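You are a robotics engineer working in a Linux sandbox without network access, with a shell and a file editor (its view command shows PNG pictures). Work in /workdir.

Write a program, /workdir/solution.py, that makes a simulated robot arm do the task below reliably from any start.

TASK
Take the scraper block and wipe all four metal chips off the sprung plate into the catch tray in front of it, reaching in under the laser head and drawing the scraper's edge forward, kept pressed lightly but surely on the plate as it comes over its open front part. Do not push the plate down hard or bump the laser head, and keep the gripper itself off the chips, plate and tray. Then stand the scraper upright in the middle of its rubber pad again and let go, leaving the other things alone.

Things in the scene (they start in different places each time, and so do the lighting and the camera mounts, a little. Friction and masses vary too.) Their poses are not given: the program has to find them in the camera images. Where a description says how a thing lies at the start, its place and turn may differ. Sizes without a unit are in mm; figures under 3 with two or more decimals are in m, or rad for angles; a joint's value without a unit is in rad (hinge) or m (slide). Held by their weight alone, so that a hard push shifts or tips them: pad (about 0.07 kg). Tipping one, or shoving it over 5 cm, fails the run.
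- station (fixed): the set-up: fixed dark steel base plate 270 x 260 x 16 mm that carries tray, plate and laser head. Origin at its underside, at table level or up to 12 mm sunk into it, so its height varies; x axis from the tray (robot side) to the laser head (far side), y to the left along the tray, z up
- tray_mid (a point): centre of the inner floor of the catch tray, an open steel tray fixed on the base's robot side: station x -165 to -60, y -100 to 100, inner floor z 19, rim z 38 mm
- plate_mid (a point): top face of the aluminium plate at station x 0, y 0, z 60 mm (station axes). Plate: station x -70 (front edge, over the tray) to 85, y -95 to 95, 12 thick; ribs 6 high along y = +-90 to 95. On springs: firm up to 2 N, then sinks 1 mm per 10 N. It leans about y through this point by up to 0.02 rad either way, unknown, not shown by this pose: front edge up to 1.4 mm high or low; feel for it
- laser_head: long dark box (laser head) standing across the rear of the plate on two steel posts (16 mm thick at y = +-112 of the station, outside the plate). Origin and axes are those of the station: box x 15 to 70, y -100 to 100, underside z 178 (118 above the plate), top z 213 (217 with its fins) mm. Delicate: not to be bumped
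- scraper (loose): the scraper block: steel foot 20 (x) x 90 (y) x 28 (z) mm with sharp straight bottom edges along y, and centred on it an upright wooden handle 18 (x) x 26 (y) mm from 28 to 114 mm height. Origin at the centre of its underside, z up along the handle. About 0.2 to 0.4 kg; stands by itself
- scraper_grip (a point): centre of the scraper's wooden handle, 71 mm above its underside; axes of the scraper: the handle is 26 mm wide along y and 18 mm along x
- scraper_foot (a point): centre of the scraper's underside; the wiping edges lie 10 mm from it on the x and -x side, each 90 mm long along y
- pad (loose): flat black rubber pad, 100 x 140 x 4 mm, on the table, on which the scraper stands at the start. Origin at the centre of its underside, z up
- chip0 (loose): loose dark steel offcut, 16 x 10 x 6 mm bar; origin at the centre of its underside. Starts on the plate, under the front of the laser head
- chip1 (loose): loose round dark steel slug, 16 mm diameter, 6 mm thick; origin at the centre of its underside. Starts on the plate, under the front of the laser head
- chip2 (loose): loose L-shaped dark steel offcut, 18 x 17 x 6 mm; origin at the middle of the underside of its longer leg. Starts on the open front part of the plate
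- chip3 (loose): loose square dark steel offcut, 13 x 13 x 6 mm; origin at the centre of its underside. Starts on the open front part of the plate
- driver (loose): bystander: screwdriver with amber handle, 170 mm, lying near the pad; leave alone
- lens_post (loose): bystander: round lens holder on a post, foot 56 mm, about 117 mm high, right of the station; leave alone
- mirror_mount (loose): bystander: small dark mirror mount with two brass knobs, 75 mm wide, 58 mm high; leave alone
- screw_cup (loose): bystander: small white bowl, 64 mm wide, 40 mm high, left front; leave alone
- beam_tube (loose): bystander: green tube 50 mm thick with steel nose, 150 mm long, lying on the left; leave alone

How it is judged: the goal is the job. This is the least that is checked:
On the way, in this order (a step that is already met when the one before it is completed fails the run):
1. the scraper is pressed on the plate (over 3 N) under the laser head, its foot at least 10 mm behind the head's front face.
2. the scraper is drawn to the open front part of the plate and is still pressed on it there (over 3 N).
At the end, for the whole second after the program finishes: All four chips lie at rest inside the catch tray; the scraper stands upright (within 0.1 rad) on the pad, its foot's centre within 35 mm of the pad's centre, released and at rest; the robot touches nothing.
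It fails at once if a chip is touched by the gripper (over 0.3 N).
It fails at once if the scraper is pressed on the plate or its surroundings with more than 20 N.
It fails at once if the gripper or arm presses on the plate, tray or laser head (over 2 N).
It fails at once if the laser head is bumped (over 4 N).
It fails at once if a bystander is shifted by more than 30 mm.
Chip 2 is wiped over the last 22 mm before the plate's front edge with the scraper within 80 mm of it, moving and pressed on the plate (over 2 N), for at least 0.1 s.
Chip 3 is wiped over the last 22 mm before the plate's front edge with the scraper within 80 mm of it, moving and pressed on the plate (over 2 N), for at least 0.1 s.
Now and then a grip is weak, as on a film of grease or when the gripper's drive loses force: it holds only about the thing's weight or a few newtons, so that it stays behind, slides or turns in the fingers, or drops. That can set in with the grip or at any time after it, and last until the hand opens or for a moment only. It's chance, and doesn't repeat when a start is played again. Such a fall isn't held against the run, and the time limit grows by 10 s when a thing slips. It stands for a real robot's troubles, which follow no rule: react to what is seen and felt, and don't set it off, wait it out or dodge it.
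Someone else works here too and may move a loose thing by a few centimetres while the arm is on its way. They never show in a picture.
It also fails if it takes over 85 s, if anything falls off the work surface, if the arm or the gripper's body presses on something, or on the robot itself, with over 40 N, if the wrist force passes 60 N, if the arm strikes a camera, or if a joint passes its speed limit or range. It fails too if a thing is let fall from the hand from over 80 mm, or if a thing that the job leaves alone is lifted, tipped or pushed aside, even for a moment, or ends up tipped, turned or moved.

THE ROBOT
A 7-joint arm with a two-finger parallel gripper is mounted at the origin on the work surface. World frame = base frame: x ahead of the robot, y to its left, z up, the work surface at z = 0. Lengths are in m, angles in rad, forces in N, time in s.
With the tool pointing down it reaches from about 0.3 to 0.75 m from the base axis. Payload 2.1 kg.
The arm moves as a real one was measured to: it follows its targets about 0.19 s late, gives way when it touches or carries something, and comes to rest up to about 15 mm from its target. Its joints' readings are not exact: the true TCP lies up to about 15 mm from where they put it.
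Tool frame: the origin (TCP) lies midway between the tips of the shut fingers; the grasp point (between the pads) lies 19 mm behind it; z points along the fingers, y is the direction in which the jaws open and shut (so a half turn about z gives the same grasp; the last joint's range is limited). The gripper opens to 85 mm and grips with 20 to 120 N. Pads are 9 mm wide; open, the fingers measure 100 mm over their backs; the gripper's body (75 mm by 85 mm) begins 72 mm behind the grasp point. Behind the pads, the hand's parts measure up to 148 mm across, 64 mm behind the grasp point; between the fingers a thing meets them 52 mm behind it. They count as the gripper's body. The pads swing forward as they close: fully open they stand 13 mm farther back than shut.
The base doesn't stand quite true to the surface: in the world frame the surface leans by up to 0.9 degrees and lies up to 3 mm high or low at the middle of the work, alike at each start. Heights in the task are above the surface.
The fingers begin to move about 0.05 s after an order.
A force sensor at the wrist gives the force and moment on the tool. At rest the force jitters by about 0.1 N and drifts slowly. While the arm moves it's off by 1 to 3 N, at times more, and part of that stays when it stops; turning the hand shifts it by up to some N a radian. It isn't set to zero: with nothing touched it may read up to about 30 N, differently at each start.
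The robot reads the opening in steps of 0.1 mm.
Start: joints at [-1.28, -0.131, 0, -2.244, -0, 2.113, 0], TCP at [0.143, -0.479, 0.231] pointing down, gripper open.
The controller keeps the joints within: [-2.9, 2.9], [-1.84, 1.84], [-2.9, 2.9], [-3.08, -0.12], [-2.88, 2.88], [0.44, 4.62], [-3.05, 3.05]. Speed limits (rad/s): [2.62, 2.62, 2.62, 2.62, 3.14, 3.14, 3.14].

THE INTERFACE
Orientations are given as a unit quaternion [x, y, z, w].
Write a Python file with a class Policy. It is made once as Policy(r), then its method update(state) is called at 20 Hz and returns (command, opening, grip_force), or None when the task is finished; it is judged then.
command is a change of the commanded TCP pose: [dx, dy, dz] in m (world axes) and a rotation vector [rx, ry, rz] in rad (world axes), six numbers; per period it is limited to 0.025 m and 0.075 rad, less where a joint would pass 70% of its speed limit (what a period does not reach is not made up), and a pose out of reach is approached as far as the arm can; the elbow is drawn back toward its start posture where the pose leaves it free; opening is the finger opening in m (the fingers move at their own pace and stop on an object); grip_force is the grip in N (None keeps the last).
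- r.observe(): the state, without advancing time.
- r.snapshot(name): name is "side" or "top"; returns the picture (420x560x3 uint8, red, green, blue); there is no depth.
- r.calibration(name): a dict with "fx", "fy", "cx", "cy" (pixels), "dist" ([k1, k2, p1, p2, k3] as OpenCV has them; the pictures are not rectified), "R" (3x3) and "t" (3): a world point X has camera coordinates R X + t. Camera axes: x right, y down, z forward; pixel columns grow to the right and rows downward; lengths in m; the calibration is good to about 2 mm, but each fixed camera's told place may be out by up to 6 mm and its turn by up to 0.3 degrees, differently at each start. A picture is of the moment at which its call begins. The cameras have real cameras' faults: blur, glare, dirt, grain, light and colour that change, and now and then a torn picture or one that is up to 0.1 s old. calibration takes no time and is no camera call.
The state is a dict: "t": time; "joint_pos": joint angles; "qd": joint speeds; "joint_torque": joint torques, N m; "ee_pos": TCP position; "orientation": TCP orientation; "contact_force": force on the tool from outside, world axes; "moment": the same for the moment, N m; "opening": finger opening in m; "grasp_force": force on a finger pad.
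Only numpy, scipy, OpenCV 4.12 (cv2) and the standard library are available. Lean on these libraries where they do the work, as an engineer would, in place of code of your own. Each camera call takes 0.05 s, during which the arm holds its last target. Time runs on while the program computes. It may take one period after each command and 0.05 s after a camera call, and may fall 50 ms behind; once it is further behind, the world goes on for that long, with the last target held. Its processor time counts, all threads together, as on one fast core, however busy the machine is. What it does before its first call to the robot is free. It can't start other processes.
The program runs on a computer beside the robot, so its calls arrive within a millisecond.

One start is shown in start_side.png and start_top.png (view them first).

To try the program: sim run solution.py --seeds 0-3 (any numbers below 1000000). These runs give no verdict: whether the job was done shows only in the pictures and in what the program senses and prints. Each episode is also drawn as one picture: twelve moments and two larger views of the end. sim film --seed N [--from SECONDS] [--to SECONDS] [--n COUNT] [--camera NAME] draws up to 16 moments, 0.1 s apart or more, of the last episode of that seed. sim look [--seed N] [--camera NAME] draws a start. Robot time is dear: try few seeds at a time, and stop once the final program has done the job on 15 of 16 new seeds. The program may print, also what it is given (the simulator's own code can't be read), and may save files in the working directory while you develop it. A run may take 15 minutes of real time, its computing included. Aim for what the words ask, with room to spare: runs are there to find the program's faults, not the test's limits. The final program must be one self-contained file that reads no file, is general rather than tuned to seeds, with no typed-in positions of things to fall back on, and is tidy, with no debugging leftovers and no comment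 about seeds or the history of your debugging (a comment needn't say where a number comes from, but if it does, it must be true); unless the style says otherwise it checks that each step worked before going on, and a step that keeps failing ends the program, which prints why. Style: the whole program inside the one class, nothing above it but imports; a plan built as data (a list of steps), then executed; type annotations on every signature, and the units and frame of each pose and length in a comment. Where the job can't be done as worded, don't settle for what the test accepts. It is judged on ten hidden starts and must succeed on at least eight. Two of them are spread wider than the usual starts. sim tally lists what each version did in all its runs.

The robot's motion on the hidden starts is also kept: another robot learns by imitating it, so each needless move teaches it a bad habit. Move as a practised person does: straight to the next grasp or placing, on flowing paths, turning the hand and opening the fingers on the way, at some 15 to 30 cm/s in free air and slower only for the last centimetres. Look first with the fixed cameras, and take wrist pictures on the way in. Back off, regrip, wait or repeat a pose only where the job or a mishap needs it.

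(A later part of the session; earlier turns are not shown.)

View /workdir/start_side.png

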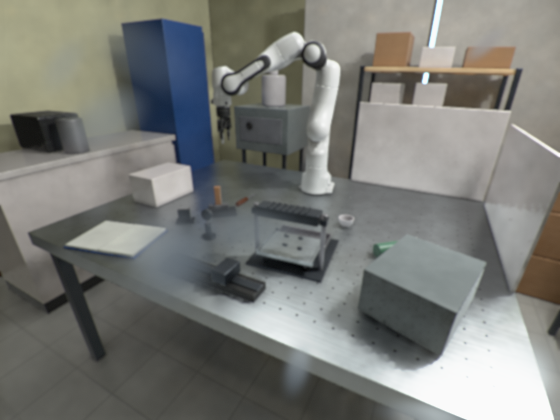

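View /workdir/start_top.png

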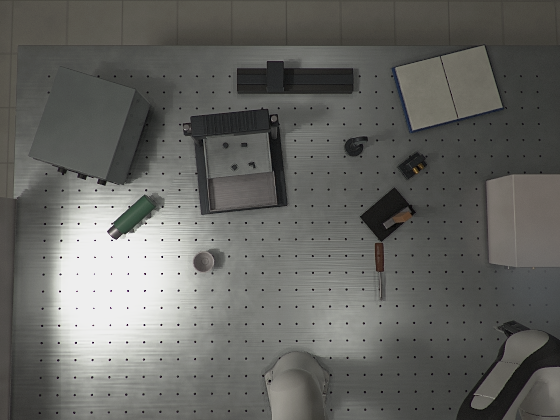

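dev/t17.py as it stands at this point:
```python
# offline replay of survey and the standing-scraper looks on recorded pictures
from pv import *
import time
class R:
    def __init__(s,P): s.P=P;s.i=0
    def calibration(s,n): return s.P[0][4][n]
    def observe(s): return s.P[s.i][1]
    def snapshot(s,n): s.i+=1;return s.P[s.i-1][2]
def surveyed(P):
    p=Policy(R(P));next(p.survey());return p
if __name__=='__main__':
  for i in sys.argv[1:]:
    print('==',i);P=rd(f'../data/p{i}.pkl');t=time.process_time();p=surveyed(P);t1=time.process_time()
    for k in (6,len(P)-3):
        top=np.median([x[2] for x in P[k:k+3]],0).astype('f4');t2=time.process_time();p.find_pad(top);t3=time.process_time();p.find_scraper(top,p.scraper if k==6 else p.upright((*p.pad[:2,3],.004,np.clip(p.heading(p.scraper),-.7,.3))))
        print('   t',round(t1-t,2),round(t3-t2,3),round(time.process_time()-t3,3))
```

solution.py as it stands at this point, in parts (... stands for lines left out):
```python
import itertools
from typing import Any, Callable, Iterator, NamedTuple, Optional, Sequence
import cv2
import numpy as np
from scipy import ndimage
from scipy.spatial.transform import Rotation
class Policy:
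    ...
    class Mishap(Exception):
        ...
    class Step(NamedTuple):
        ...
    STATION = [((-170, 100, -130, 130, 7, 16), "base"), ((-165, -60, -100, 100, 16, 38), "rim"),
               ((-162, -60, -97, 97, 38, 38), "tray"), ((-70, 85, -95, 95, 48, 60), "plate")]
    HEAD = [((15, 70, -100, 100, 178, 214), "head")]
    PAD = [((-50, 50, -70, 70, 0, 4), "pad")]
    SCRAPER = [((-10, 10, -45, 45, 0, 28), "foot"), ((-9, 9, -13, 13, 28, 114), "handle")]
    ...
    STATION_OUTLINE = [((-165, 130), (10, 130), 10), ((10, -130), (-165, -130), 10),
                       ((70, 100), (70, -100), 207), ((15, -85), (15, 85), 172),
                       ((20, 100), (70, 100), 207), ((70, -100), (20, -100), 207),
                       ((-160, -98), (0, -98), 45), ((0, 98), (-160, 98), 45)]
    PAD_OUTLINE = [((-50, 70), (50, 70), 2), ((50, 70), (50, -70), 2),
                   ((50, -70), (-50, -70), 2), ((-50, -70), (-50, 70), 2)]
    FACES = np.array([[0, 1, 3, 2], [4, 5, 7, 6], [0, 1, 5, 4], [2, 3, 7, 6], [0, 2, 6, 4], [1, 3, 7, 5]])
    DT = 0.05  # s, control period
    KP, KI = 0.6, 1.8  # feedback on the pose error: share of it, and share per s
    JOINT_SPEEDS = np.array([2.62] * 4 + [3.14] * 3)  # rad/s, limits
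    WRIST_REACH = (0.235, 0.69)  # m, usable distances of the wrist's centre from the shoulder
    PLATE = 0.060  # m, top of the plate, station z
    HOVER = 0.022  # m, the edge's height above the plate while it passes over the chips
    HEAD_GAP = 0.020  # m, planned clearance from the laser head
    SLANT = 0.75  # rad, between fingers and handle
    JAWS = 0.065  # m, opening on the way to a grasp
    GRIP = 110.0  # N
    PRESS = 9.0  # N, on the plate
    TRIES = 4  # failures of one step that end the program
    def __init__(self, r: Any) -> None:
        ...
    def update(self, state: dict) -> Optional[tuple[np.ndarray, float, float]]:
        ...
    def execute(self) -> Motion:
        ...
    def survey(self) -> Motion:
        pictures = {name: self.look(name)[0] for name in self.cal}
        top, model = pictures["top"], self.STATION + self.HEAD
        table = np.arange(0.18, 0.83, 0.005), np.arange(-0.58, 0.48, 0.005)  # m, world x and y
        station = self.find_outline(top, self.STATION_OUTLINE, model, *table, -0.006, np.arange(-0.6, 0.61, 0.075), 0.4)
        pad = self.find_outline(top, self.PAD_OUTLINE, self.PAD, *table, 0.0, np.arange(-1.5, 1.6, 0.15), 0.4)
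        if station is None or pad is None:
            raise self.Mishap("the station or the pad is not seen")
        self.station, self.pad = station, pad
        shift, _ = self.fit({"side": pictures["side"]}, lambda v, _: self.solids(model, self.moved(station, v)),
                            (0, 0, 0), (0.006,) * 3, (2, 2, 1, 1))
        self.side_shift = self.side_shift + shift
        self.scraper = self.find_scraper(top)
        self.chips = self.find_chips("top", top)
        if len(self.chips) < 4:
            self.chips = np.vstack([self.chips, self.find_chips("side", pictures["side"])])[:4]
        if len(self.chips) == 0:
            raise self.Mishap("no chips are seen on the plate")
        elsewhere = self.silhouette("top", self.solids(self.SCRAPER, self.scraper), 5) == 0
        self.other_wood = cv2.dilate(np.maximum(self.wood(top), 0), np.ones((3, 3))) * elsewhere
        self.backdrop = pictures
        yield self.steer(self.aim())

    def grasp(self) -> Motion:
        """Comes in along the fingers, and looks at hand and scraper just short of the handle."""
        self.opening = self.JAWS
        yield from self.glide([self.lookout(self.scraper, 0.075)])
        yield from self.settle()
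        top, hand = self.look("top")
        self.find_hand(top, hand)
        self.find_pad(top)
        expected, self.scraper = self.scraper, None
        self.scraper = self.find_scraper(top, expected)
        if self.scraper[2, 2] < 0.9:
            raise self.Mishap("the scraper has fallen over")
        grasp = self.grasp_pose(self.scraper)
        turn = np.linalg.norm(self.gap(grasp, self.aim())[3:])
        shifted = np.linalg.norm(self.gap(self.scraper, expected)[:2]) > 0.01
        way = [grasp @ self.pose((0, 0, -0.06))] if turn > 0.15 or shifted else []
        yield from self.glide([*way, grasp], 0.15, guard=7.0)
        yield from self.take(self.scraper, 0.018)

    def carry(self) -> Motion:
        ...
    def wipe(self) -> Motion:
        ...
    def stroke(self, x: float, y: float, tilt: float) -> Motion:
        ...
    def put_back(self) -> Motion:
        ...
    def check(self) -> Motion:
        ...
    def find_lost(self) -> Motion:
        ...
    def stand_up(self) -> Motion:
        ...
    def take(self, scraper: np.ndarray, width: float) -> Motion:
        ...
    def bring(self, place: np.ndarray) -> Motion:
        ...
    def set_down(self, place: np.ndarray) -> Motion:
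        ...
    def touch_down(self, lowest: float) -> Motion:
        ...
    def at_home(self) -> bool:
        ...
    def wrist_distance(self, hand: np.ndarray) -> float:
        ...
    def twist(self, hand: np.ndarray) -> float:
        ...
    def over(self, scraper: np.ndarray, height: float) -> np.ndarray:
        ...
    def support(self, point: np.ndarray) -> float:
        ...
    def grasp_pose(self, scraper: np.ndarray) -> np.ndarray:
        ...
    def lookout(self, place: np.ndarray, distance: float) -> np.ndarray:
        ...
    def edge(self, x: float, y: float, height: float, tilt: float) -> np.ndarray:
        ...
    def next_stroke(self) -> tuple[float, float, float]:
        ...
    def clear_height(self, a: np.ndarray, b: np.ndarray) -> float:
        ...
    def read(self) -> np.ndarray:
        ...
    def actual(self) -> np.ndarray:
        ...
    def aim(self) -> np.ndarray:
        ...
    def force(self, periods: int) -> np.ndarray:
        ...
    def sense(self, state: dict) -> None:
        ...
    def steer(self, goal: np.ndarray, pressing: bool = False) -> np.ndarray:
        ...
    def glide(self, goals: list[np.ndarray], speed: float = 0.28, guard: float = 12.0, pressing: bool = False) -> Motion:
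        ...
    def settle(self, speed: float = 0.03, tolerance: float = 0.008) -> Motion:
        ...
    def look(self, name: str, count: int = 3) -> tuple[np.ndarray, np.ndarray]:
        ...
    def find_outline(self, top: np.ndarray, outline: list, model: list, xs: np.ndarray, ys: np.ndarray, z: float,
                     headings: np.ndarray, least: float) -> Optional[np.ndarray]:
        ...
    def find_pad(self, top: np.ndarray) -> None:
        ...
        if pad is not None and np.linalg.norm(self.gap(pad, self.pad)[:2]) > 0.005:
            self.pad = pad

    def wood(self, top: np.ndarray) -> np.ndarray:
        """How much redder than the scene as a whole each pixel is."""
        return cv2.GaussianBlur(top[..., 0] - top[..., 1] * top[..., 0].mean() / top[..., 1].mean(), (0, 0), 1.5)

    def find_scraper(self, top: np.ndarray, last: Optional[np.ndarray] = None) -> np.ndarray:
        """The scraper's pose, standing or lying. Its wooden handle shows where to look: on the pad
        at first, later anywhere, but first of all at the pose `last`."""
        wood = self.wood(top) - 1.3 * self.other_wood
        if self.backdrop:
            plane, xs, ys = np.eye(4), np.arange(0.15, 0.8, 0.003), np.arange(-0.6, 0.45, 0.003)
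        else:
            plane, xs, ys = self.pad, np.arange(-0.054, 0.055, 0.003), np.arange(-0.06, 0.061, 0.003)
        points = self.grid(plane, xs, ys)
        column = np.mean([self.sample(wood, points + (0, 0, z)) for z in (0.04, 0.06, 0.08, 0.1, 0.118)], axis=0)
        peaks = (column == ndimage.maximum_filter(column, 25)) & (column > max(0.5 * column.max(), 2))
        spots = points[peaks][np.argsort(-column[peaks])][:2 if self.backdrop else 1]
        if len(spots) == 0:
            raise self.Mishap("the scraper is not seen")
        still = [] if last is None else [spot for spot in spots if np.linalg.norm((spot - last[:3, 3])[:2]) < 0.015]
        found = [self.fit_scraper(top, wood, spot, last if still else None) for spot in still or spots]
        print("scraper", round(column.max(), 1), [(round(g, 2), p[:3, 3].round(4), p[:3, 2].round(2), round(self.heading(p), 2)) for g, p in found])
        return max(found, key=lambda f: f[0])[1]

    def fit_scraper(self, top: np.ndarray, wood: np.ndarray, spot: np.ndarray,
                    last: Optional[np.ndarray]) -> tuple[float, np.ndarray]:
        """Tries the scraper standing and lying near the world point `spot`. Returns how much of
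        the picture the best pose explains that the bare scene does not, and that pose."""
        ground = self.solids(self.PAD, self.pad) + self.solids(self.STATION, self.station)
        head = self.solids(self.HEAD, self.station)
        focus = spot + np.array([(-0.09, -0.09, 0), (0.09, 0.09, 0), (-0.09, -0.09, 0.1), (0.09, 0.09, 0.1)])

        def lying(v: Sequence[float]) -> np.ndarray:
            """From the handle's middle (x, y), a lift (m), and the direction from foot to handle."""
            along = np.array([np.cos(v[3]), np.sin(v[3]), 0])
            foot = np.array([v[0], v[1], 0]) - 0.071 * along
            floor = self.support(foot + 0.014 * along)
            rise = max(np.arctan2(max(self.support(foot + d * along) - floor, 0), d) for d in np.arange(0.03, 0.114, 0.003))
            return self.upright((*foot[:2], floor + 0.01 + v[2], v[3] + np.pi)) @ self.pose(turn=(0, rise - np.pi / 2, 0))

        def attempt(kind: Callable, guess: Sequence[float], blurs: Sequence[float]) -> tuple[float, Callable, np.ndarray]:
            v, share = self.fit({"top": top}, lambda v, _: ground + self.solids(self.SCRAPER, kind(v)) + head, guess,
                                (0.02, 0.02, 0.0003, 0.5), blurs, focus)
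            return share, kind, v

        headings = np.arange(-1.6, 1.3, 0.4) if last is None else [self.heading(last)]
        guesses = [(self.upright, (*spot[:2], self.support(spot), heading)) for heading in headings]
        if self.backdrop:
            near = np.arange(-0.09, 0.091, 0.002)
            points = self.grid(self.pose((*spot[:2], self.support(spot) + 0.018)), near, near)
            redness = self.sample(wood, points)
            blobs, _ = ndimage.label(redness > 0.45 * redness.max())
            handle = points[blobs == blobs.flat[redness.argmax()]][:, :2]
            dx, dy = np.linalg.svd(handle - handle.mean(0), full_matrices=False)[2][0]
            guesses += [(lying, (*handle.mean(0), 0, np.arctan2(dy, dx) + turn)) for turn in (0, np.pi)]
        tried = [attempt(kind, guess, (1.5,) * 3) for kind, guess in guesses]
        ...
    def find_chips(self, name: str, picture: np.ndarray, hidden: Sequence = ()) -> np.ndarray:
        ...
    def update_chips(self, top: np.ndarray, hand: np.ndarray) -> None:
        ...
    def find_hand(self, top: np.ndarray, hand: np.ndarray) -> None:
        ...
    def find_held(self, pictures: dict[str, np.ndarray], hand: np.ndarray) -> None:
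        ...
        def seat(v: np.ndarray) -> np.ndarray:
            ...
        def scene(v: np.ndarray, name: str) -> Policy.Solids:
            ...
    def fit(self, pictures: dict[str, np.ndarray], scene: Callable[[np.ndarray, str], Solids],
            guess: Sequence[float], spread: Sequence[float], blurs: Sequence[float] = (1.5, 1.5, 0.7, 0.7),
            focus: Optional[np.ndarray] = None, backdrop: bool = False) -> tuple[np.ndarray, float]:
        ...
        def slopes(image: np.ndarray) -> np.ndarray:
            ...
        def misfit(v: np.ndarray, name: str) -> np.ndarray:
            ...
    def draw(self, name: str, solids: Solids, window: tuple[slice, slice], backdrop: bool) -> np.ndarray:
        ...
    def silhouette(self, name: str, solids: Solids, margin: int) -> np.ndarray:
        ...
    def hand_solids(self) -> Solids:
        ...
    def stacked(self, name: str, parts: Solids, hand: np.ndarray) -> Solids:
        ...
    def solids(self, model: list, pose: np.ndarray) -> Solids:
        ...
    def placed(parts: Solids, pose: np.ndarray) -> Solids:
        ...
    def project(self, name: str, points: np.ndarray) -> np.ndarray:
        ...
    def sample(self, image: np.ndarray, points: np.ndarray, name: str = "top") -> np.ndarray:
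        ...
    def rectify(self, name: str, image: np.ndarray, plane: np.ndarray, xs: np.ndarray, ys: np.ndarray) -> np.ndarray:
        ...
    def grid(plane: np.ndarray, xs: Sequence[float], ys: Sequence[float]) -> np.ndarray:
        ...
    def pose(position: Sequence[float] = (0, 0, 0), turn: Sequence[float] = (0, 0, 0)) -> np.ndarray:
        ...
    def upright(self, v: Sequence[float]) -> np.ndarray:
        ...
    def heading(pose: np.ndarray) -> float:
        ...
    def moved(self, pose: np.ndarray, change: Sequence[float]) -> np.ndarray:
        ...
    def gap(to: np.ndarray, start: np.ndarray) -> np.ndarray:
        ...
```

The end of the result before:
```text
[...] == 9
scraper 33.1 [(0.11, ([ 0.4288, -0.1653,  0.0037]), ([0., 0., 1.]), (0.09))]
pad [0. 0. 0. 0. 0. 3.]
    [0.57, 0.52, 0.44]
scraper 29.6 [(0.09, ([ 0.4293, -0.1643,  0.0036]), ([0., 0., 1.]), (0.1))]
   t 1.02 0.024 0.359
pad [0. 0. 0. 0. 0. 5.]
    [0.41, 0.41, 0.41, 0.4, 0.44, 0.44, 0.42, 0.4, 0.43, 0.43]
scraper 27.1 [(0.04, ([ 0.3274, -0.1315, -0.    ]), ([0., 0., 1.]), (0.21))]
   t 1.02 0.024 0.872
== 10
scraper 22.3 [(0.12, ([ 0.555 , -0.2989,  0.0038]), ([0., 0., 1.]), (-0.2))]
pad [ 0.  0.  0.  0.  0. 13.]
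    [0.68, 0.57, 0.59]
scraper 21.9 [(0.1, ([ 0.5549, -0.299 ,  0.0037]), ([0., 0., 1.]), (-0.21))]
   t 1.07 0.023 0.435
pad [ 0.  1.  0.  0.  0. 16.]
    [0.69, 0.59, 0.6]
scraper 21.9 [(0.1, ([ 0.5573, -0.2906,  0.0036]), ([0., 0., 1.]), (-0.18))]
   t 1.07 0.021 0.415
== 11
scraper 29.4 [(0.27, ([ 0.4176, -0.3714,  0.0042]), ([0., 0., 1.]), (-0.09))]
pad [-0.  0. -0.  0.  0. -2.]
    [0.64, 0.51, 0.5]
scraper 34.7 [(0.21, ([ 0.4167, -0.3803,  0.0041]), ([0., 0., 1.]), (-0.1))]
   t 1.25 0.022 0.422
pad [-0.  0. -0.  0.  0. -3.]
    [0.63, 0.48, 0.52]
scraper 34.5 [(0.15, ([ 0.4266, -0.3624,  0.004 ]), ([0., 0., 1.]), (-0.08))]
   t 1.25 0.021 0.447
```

```bash
cd /workdir; cat > dev/ed.py <<'E'
s=open('/workdir/solution.py').read()
def rep(a,b):
    global s
    assert s.count(a)==1,(s.count(a),a);s=s.replace(a,b)
def fn(name,new):
    global s
    i=s.index(f"    def {name}(");j=min(k for k in(s.find("\n    def ",i+5),s.find("\n    # ---",i+5),s.find("\n    @",i+5)) if k>0)
    s=s[:i]+new.strip('\n')+'\n'+s[j:]
def save(): open('/workdir/solution.py','w').write(s)
E
cd dev; python3 - <<'E'
from ed import *
fn('find_scraper','''
    def find_scraper(self, top: np.ndarray, last: Optional[np.ndarray] = None) -> np.ndarray:
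        """The scraper's pose, standing or lying. Its wooden handle shows where to look: on the pad
        at first, later anywhere, but first of all where it stood at the pose `last`."""
        wood = self.wood(top) - 1.3 * self.other_wood
        if self.backdrop:
            points = self.grid(np.eye(4), np.arange(0.15, 0.8, 0.004), np.arange(-0.6, 0.45, 0.004))
        else:
            points = self.grid(self.pad, np.arange(-0.052, 0.053, 0.004), np.arange(-0.06, 0.061, 0.004))
        column = np.mean([self.sample(wood, points + (0, 0, z)) for z in (0.04, 0.06, 0.08, 0.1, 0.118)], axis=0)
        peaks = (column == ndimage.maximum_filter(column, 19)) & (column > max(0.5 * column.max(), 2))
        spots = points[peaks][np.argsort(-column[peaks])][:2 if self.backdrop else 1]
        if len(spots) == 0:
            raise self.Mishap("the scraper is not seen")
        if last is not None and np.linalg.norm((spots - last[:3, 3])[:, :2], axis=1).min() < 0.018:
            _, kind, v = self.fit_scraper(top, self.upright, (*last[:3, 3], self.heading(last)), (2, 1.5, 1.5, 1, 0.7))
            print("scraper again", v.round(4))
            return kind(v)
        _, kind, v = max((self.guess_scraper(top, wood, spot) for spot in spots), key=lambda found: found[0])
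        # The foot's top and end faces can be taken for one another, so try to either side as well.
        focus = np.vstack([corners for corners, _ in self.solids(self.SCRAPER, kind(v))])
        _, kind, v = max((self.fit_scraper(top, kind, v + (0, dy, 0, 0), (1, 1, 0.7, 0.7), focus) for dy in (-0.006, 0, 0.006)),
                         key=lambda found: found[0])
        print("scraper", kind.__name__, v.round(4))
        return kind(v)

    def guess_scraper(self, top: np.ndarray, wood: np.ndarray, spot: np.ndarray) -> tuple[float, Callable, np.ndarray]:
        """The best of rough fits near the world point `spot`, scored against the scene without a scraper."""
        guesses = [(self.upright, (*spot[:2], self.support(spot), heading)) for heading in np.arange(-1.6, 1.3, 0.4)]
        reach = 0.045
        if self.backdrop:
            reach = 0.09
            near = np.arange(-reach, reach, 0.002)
            points = self.grid(self.pose((*spot[:2], self.support(spot) + 0.018)), near, near)
            redness = self.sample(wood, points)
            blobs, _ = ndimage.label(redness >= 0.45 * redness.max())
            handle = points[blobs == blobs.flat[redness.argmax()]][:, :2]
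            dx, dy = np.linalg.svd(handle - handle.mean(0), full_matrices=False)[2][0]
            guesses += [(self.lying, (*handle.mean(0), 0, np.arctan2(dy, dx) + turn)) for turn in (0, np.pi)]
        focus = spot + np.array(list(itertools.product((-reach, reach), (-reach, reach), (0, 0.05))))
        tried = [self.fit_scraper(top, kind, guess, (1.5,) * 3, focus) for kind, guess in guesses]
        if self.backdrop: print("   ", spot.round(3), [round(t[0], 2) for t in tried])
        share, kind, v = max(tried, key=lambda found: found[0])
        out_of_sight = v + (0.5, 0, 0, 0)
        return share - self.fit_scraper(top, kind, out_of_sight, (1.5,), focus)[0], kind, v
''')
fn('fit_scraper','''
    def fit_scraper(self, top: np.ndarray, kind: Callable, guess: Sequence[float], blurs: Sequence[float],
                    focus: Optional[np.ndarray] = None) -> tuple[float, Callable, np.ndarray]:
        """Fits the four numbers from which `kind` (upright or lying) makes the scraper's pose."""
        if focus is None:
            focus = np.vstack([corners for corners, _ in self.solids(self.SCRAPER, kind(guess))])
        below, above = self.solids(self.PAD, self.pad), []
        if np.linalg.norm(focus.mean(0) - self.station[:3, 3]) < 0.27:
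            below, above = below + self.solids(self.STATION, self.station), self.solids(self.HEAD, self.station)
        v, share = self.fit({"top": top}, lambda v, _: below + self.solids(self.SCRAPER, kind(v)) + above, guess,
                            (0.02, 0.02, 0.0003, 0.5), blurs, focus)
        return share, kind, v

    def lying(self, v: Sequence[float]) -> np.ndarray:
        """Pose of a scraper on its broad side, x up, the handle resting on whatever is under it. From
        world x and y of the handle's middle (m), a lift (m), and the direction (rad) from foot to handle."""
        along = np.array([np.cos(v[3]), np.sin(v[3]), 0])
        foot = np.array([v[0], v[1], 0]) - 0.071 * along
        floor = self.support(foot + 0.014 * along)
        rise = max(np.arctan2(max(self.support(foot + d * along) - floor, 0), d) for d in np.arange(0.036, 0.115, 0.006))
        return self.upright((*foot[:2], floor + 0.01 + v[2], v[3] + np.pi)) @ self.pose(turn=(0, rise - np.pi / 2, 0))
''')
save()
E
OMP_NUM_THREADS=1 python3 t17.py 0 1 2 3 4 5 6 7 8 9 10 11 | sed 's/np.float..//g;s/array//g' | grep -v -e chips -e pad
```

```text
== 0
scraper upright [ 0.4636 -0.303   0.0036 -0.2366]
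scraper again [ 0.4636 -0.303   0.0037 -0.2414]
   t 0.74 0.027 0.042
scraper again [ 0.4629 -0.3006  0.0038 -0.2226]
   t 0.74 0.028 0.043
== 1
scraper upright [ 0.3772 -0.3129  0.0034 -0.1883]
scraper again [ 0.3774 -0.3128  0.0033 -0.177 ]
   t 0.51 0.028 0.035
scraper again [ 0.3849 -0.2958  0.0039 -0.1662]
   t 0.51 0.024 0.034
== 2
scraper upright [ 0.4298 -0.1753  0.0039 -0.2783]
scraper again [ 0.4296 -0.1759  0.0039 -0.2736]
   t 0.5 0.023 0.039
scraper again [ 0.436  -0.18    0.004  -0.2807]
   t 0.5 0.023 0.038
== 3
scraper upright [ 0.4654 -0.2469  0.0039  0.4858]
scraper again [ 0.4654 -0.2467  0.0037  0.4903]
   t 0.52 0.024 0.045
scraper again [ 0.4824 -0.2416  0.0038  0.3104]
   t 0.52 0.024 0.044
== 4
scraper upright [ 0.5248 -0.1665  0.0035  0.5335]
scraper again [ 0.5247 -0.1664  0.0035  0.5231]
   t 0.54 0.023 0.04
scraper again [ 0.5235 -0.1626  0.0041  0.3139]
   t 0.54 0.022 0.039
== 5
scraper upright [ 0.5348 -0.1589  0.0039  0.2574]
scraper again [ 0.5343 -0.1585  0.004   0.248 ]
   t 0.48 0.024 0.041
scraper again [ 0.5381 -0.1591  0.004   0.2548]
   t 0.48 0.023 0.042
== 6
scraper upright [ 0.4212 -0.3247  0.0038  0.1991]
scraper again [ 0.4212 -0.325   0.0038  0.1909]
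   t 0.48 0.035 0.058
scraper again [ 0.4156 -0.3104  0.0041  0.1977]
   t 0.48 0.036 0.042
== 7
scraper upright [ 0.408  -0.3115  0.0039  0.2089]
scraper again [ 0.408  -0.3115  0.0039  0.2134]
   t 0.51 0.025 0.039
scraper again [ 0.4042 -0.3069  0.0039  0.2066]
   t 0.51 0.026 0.04
== 8
scraper upright [ 0.4223 -0.249   0.0038 -0.3688]
scraper again [ 0.4224 -0.2487  0.0038 -0.3648]
   t 0.49 0.025 0.038
scraper again [ 0.4268 -0.2407  0.0042 -0.3581]
   t 0.49 0.026 0.039
== 9
scraper upright [ 0.4284 -0.1606  0.0037  0.0862]
scraper again [ 0.4288 -0.161   0.0037  0.0987]
   t 0.62 0.037 0.055
    [ 0.326 -0.136  0.   ] [0.48, 0.49, 0.49, 0.49, 0.53, 0.53, 0.5, 0.48, 0.51, 0.51]
scraper upright [ 0.3276 -0.1318 -0.      0.207 ]
   t 0.62 0.036 0.58
== 10
scraper upright [ 0.555  -0.299   0.0035 -0.2032]
scraper again [ 0.5548 -0.2991  0.0033 -0.2092]
   t 0.51 0.023 0.04
scraper again [ 0.5572 -0.2904  0.0039 -0.1808]
   t 0.51 0.022 0.037
== 11
scraper upright [ 0.4177 -0.3714  0.0041 -0.0902]
scraper again [ 0.4173 -0.3714  0.0041 -0.0963]
   t 0.47 0.022 0.037
scraper again [ 0.427  -0.3567  0.004  -0.0794]
   t 0.47 0.022 0.039
```

```bash
cd /workdir; python3 - <<'E'
import sys;sys.path.insert(0,'dev')
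from ed import *
rep("np.linalg.norm((spots - last[:3, 3])[:, :2], axis=1).min() < 0.018:","(abs(spots - last[:3, 3])[:, :2] < (0.009, 0.016)).all(axis=1).any():")
save()
E
cat > dev/drop.py <<'E'

_Rb = Policy
class Policy(_Rb):
    def update(s, st):
        o=super().update(st)
        if not hasattr(s,'_when'):
            s._when=WHEN[int(abs(s.cal['top']['t'][0])*1e6)%len(WHEN)];s._t0=None;print('inject',s._when)
        if s._t0 is None and s._where().startswith(s._when[0]): s._t0=st['t']+s._when[1]
        if o is not None and s._t0 is not None and s._t0<=st['t']<s._t0+.3: o=(o[0],.024,o[2])
        return o
E
cat > dev/godrop.sh <<'E'
cd /workdir; (cat solution.py dev/tail.py; echo "WHEN=$2"; cat dev/drop.py) > dev/rec.py; bash dev/go2.sh $1 | grep -v -e ' id$' -e chips -e printed -e '^    pad' -e '^    end' -e '^    touch' -e 'again'
E
bash dev/godrop.sh 12-15 "[('carry',.7),('carry',1.2),('put_back',1.3)]"
```

```text
seed 12: stopped at 29.12 s: the program stopped with an error, or used up its computing time (29.12 s, 1.32 s of it while the program computed)
  peaks (forces smoothed over 0.04 s; joint_speed as a share of its limit): {'wrist_N': 11.15, 'joint_speed': 0.63}
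    Traceback (most recent call last):
      File "/workdir/dev/rec.py", line 881, in update
        o=super().update(st)
      File "/workdir/dev/rec.py", line 868, in update
        try: o=super().update(st)
               ~~~~~~~~~~~~~~^^^^
      File "/workdir/dev/rec.py", line 97, in update
        command = next(self.program, None)
      File "/workdir/dev/rec.py", line 107, in execute
        yield from step.action()
      File "/workdir/dev/rec.py", line 224, in put_back
        heading = np.clip(self.heading(self.scraper), -0.7, 0.3)
                          ~~~~~~~~~~~~^^^^^^^^^^^^^^
      File "/workdir/dev/rec.py", line 833, in heading
        return np.arctan2(pose[1, 0], pose[0, 0])
                          ~~~~^^^^^^
    TypeError: 'NoneType' object is not subscriptable
    scraper upright [ 0.4554 -0.1787  0.0037 -0.1153]
    inject ('put_back', 1.3)
    hand [ 0.0004  0.0086 -0.003 ] 0.79
    held [-0.0019  0.0054  0.0002  0.0034  0.0023  0.0119] 0.68
    18.7 s, put back: the scraper has left the hand
    hand [ 0.0013  0.0075 -0.0063] 0.74
        [ 0.554 -0.084  0.   ] [0.53, 0.52, 0.51, 0.52, 0.52, 0.51, 0.51, 0.53, 0.61, 0.56]
    scraper lying [ 5.397e-01 -8.420e-02  1.000e-04 -3.049e-01]
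    29.1 s, stand the scraper up: something is in the way
seed 13: ran (42.01 s, 3.36 s of it while the program computed)
  peaks (forces smoothed over 0.04 s; joint_speed as a share of its limit): {'wrist_N': 6.06, 'joint_speed': 0.44}
    scraper upright [ 0.4446 -0.261   0.0037 -0.2386]
    inject ('carry', 1.2)
    hand [ 0.0051  0.0057 -0.0017] 0.77
    6.0 s, carry to the plate: the scraper has left the hand
    hand [ 0.0053  0.0048 -0.0012] 0.58
        [ 0.626 -0.116  0.   ] [0.51, 0.5, 0.48, 0.48, 0.48, 0.48, 0.48, 0.5, 0.54, 0.52]
    scraper lying [ 0.624  -0.1277 -0.     -0.0936]
    15.2 s, stand the scraper up: the jaws have no firm hold of the handle
    hand [ 0.0055  0.0053 -0.0003] 0.55
        [ 0.626 -0.112  0.   ] [0.5, 0.5, 0.49, 0.48, 0.48, 0.48, 0.47, 0.5, 0.53, 0.52]
    scraper lying [ 0.6238 -0.1244 -0.     -0.0627]
    23.5 s, stand the scraper up: the jaws have no firm hold of the handle
    hand [0.0055 0.0058 0.0006] 0.56
        [ 0.626 -0.108  0.   ] [0.5, 0.5, 0.48, 0.47, 0.47, 0.47, 0.47, 0.49, 0.53, 0.52]
    scraper lying [ 0.6238 -0.1219  0.     -0.0252]
    32.1 s, stand the scraper up: the jaws have no firm hold of the handle
    hand [0.0055 0.0058 0.0006] 0.56
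        [ 0.594 -0.108  0.   ] [0.59, 0.59, 0.58, 0.58, 0.6, 0.59, 0.58, 0.59, 0.64, 0.63]
    scraper lying [ 0.6235 -0.122  -0.     -0.0279]
    40.7 s, stand the scraper up: the jaws have no firm hold of the handle
    Giving up: 'stand the scraper up' keeps failing.
seed 14: stopped at 21.76 s: the arm or the gripper's body pressed on something with over 40 N (gripper body/arm wrist3 on power_supply_c0) (21.76 s, 1.32 s of it while the program computed)
  peaks (forces smoothed over 0.04 s; joint_speed as a share of its limit): {'wrist_N': 41.85, 'joint_speed': 0.53}
    scraper upright [ 0.5229 -0.3438  0.004   0.5026]
    inject ('carry', 0.7)
    hand [ 0.0005  0.0093 -0.002 ] 0.76
    6.3 s, carry to the plate: the scraper has left the hand
    hand [ 0.0002  0.0089 -0.0017] 0.64
        [ 0.642 -0.312  0.   ] [0.13, 0.14, 0.15, 0.13, 0.12, 0.13, 0.13, 0.11, 0.29, 0.2]
    scraper lying [ 0.6398 -0.3358  0.      0.4133]
    down 0.0419
seed 15: ran (29.62 s, 1.57 s of it while the program computed)
  peaks (forces smoothed over 0.04 s; joint_speed as a share of its limit): {'wrist_N': 7.26, 'joint_speed': 0.59}
    scraper upright [ 0.542  -0.2941  0.0034 -0.0239]
    inject ('carry', 1.2)
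    hand [ 0.0016  0.0075 -0.0019] 0.8
    6.8 s, carry to the plate: the scraper has left the hand
    hand [ 0.0013  0.0063 -0.0015] 0.8
        [ 0.558 -0.148  0.   ] [0.54, 0.54, 0.55, 0.59, 0.63, 0.56, 0.53, 0.55, 0.32, 0.5]
    scraper upright [ 0.5562 -0.1415 -0.     -0.1449]
    hand [ 0.0008  0.0071 -0.0047] 0.79
    held [-0.0024  0.0051 -0.0015  0.0073  0.0027  0.0022] 0.69
    down -0.0035
    Done: the plate is clear and the scraper stands on its pad.
seed 12 drawn, picture: /workdir/pics/film_61_12.png
seed 13 drawn, picture: /workdir/pics/film_61_13.png
seed 14 drawn, picture: /workdir/pics/film_61_14.png
seed 15 drawn, picture: /workdir/pics/film_61_15.png
4 run
```

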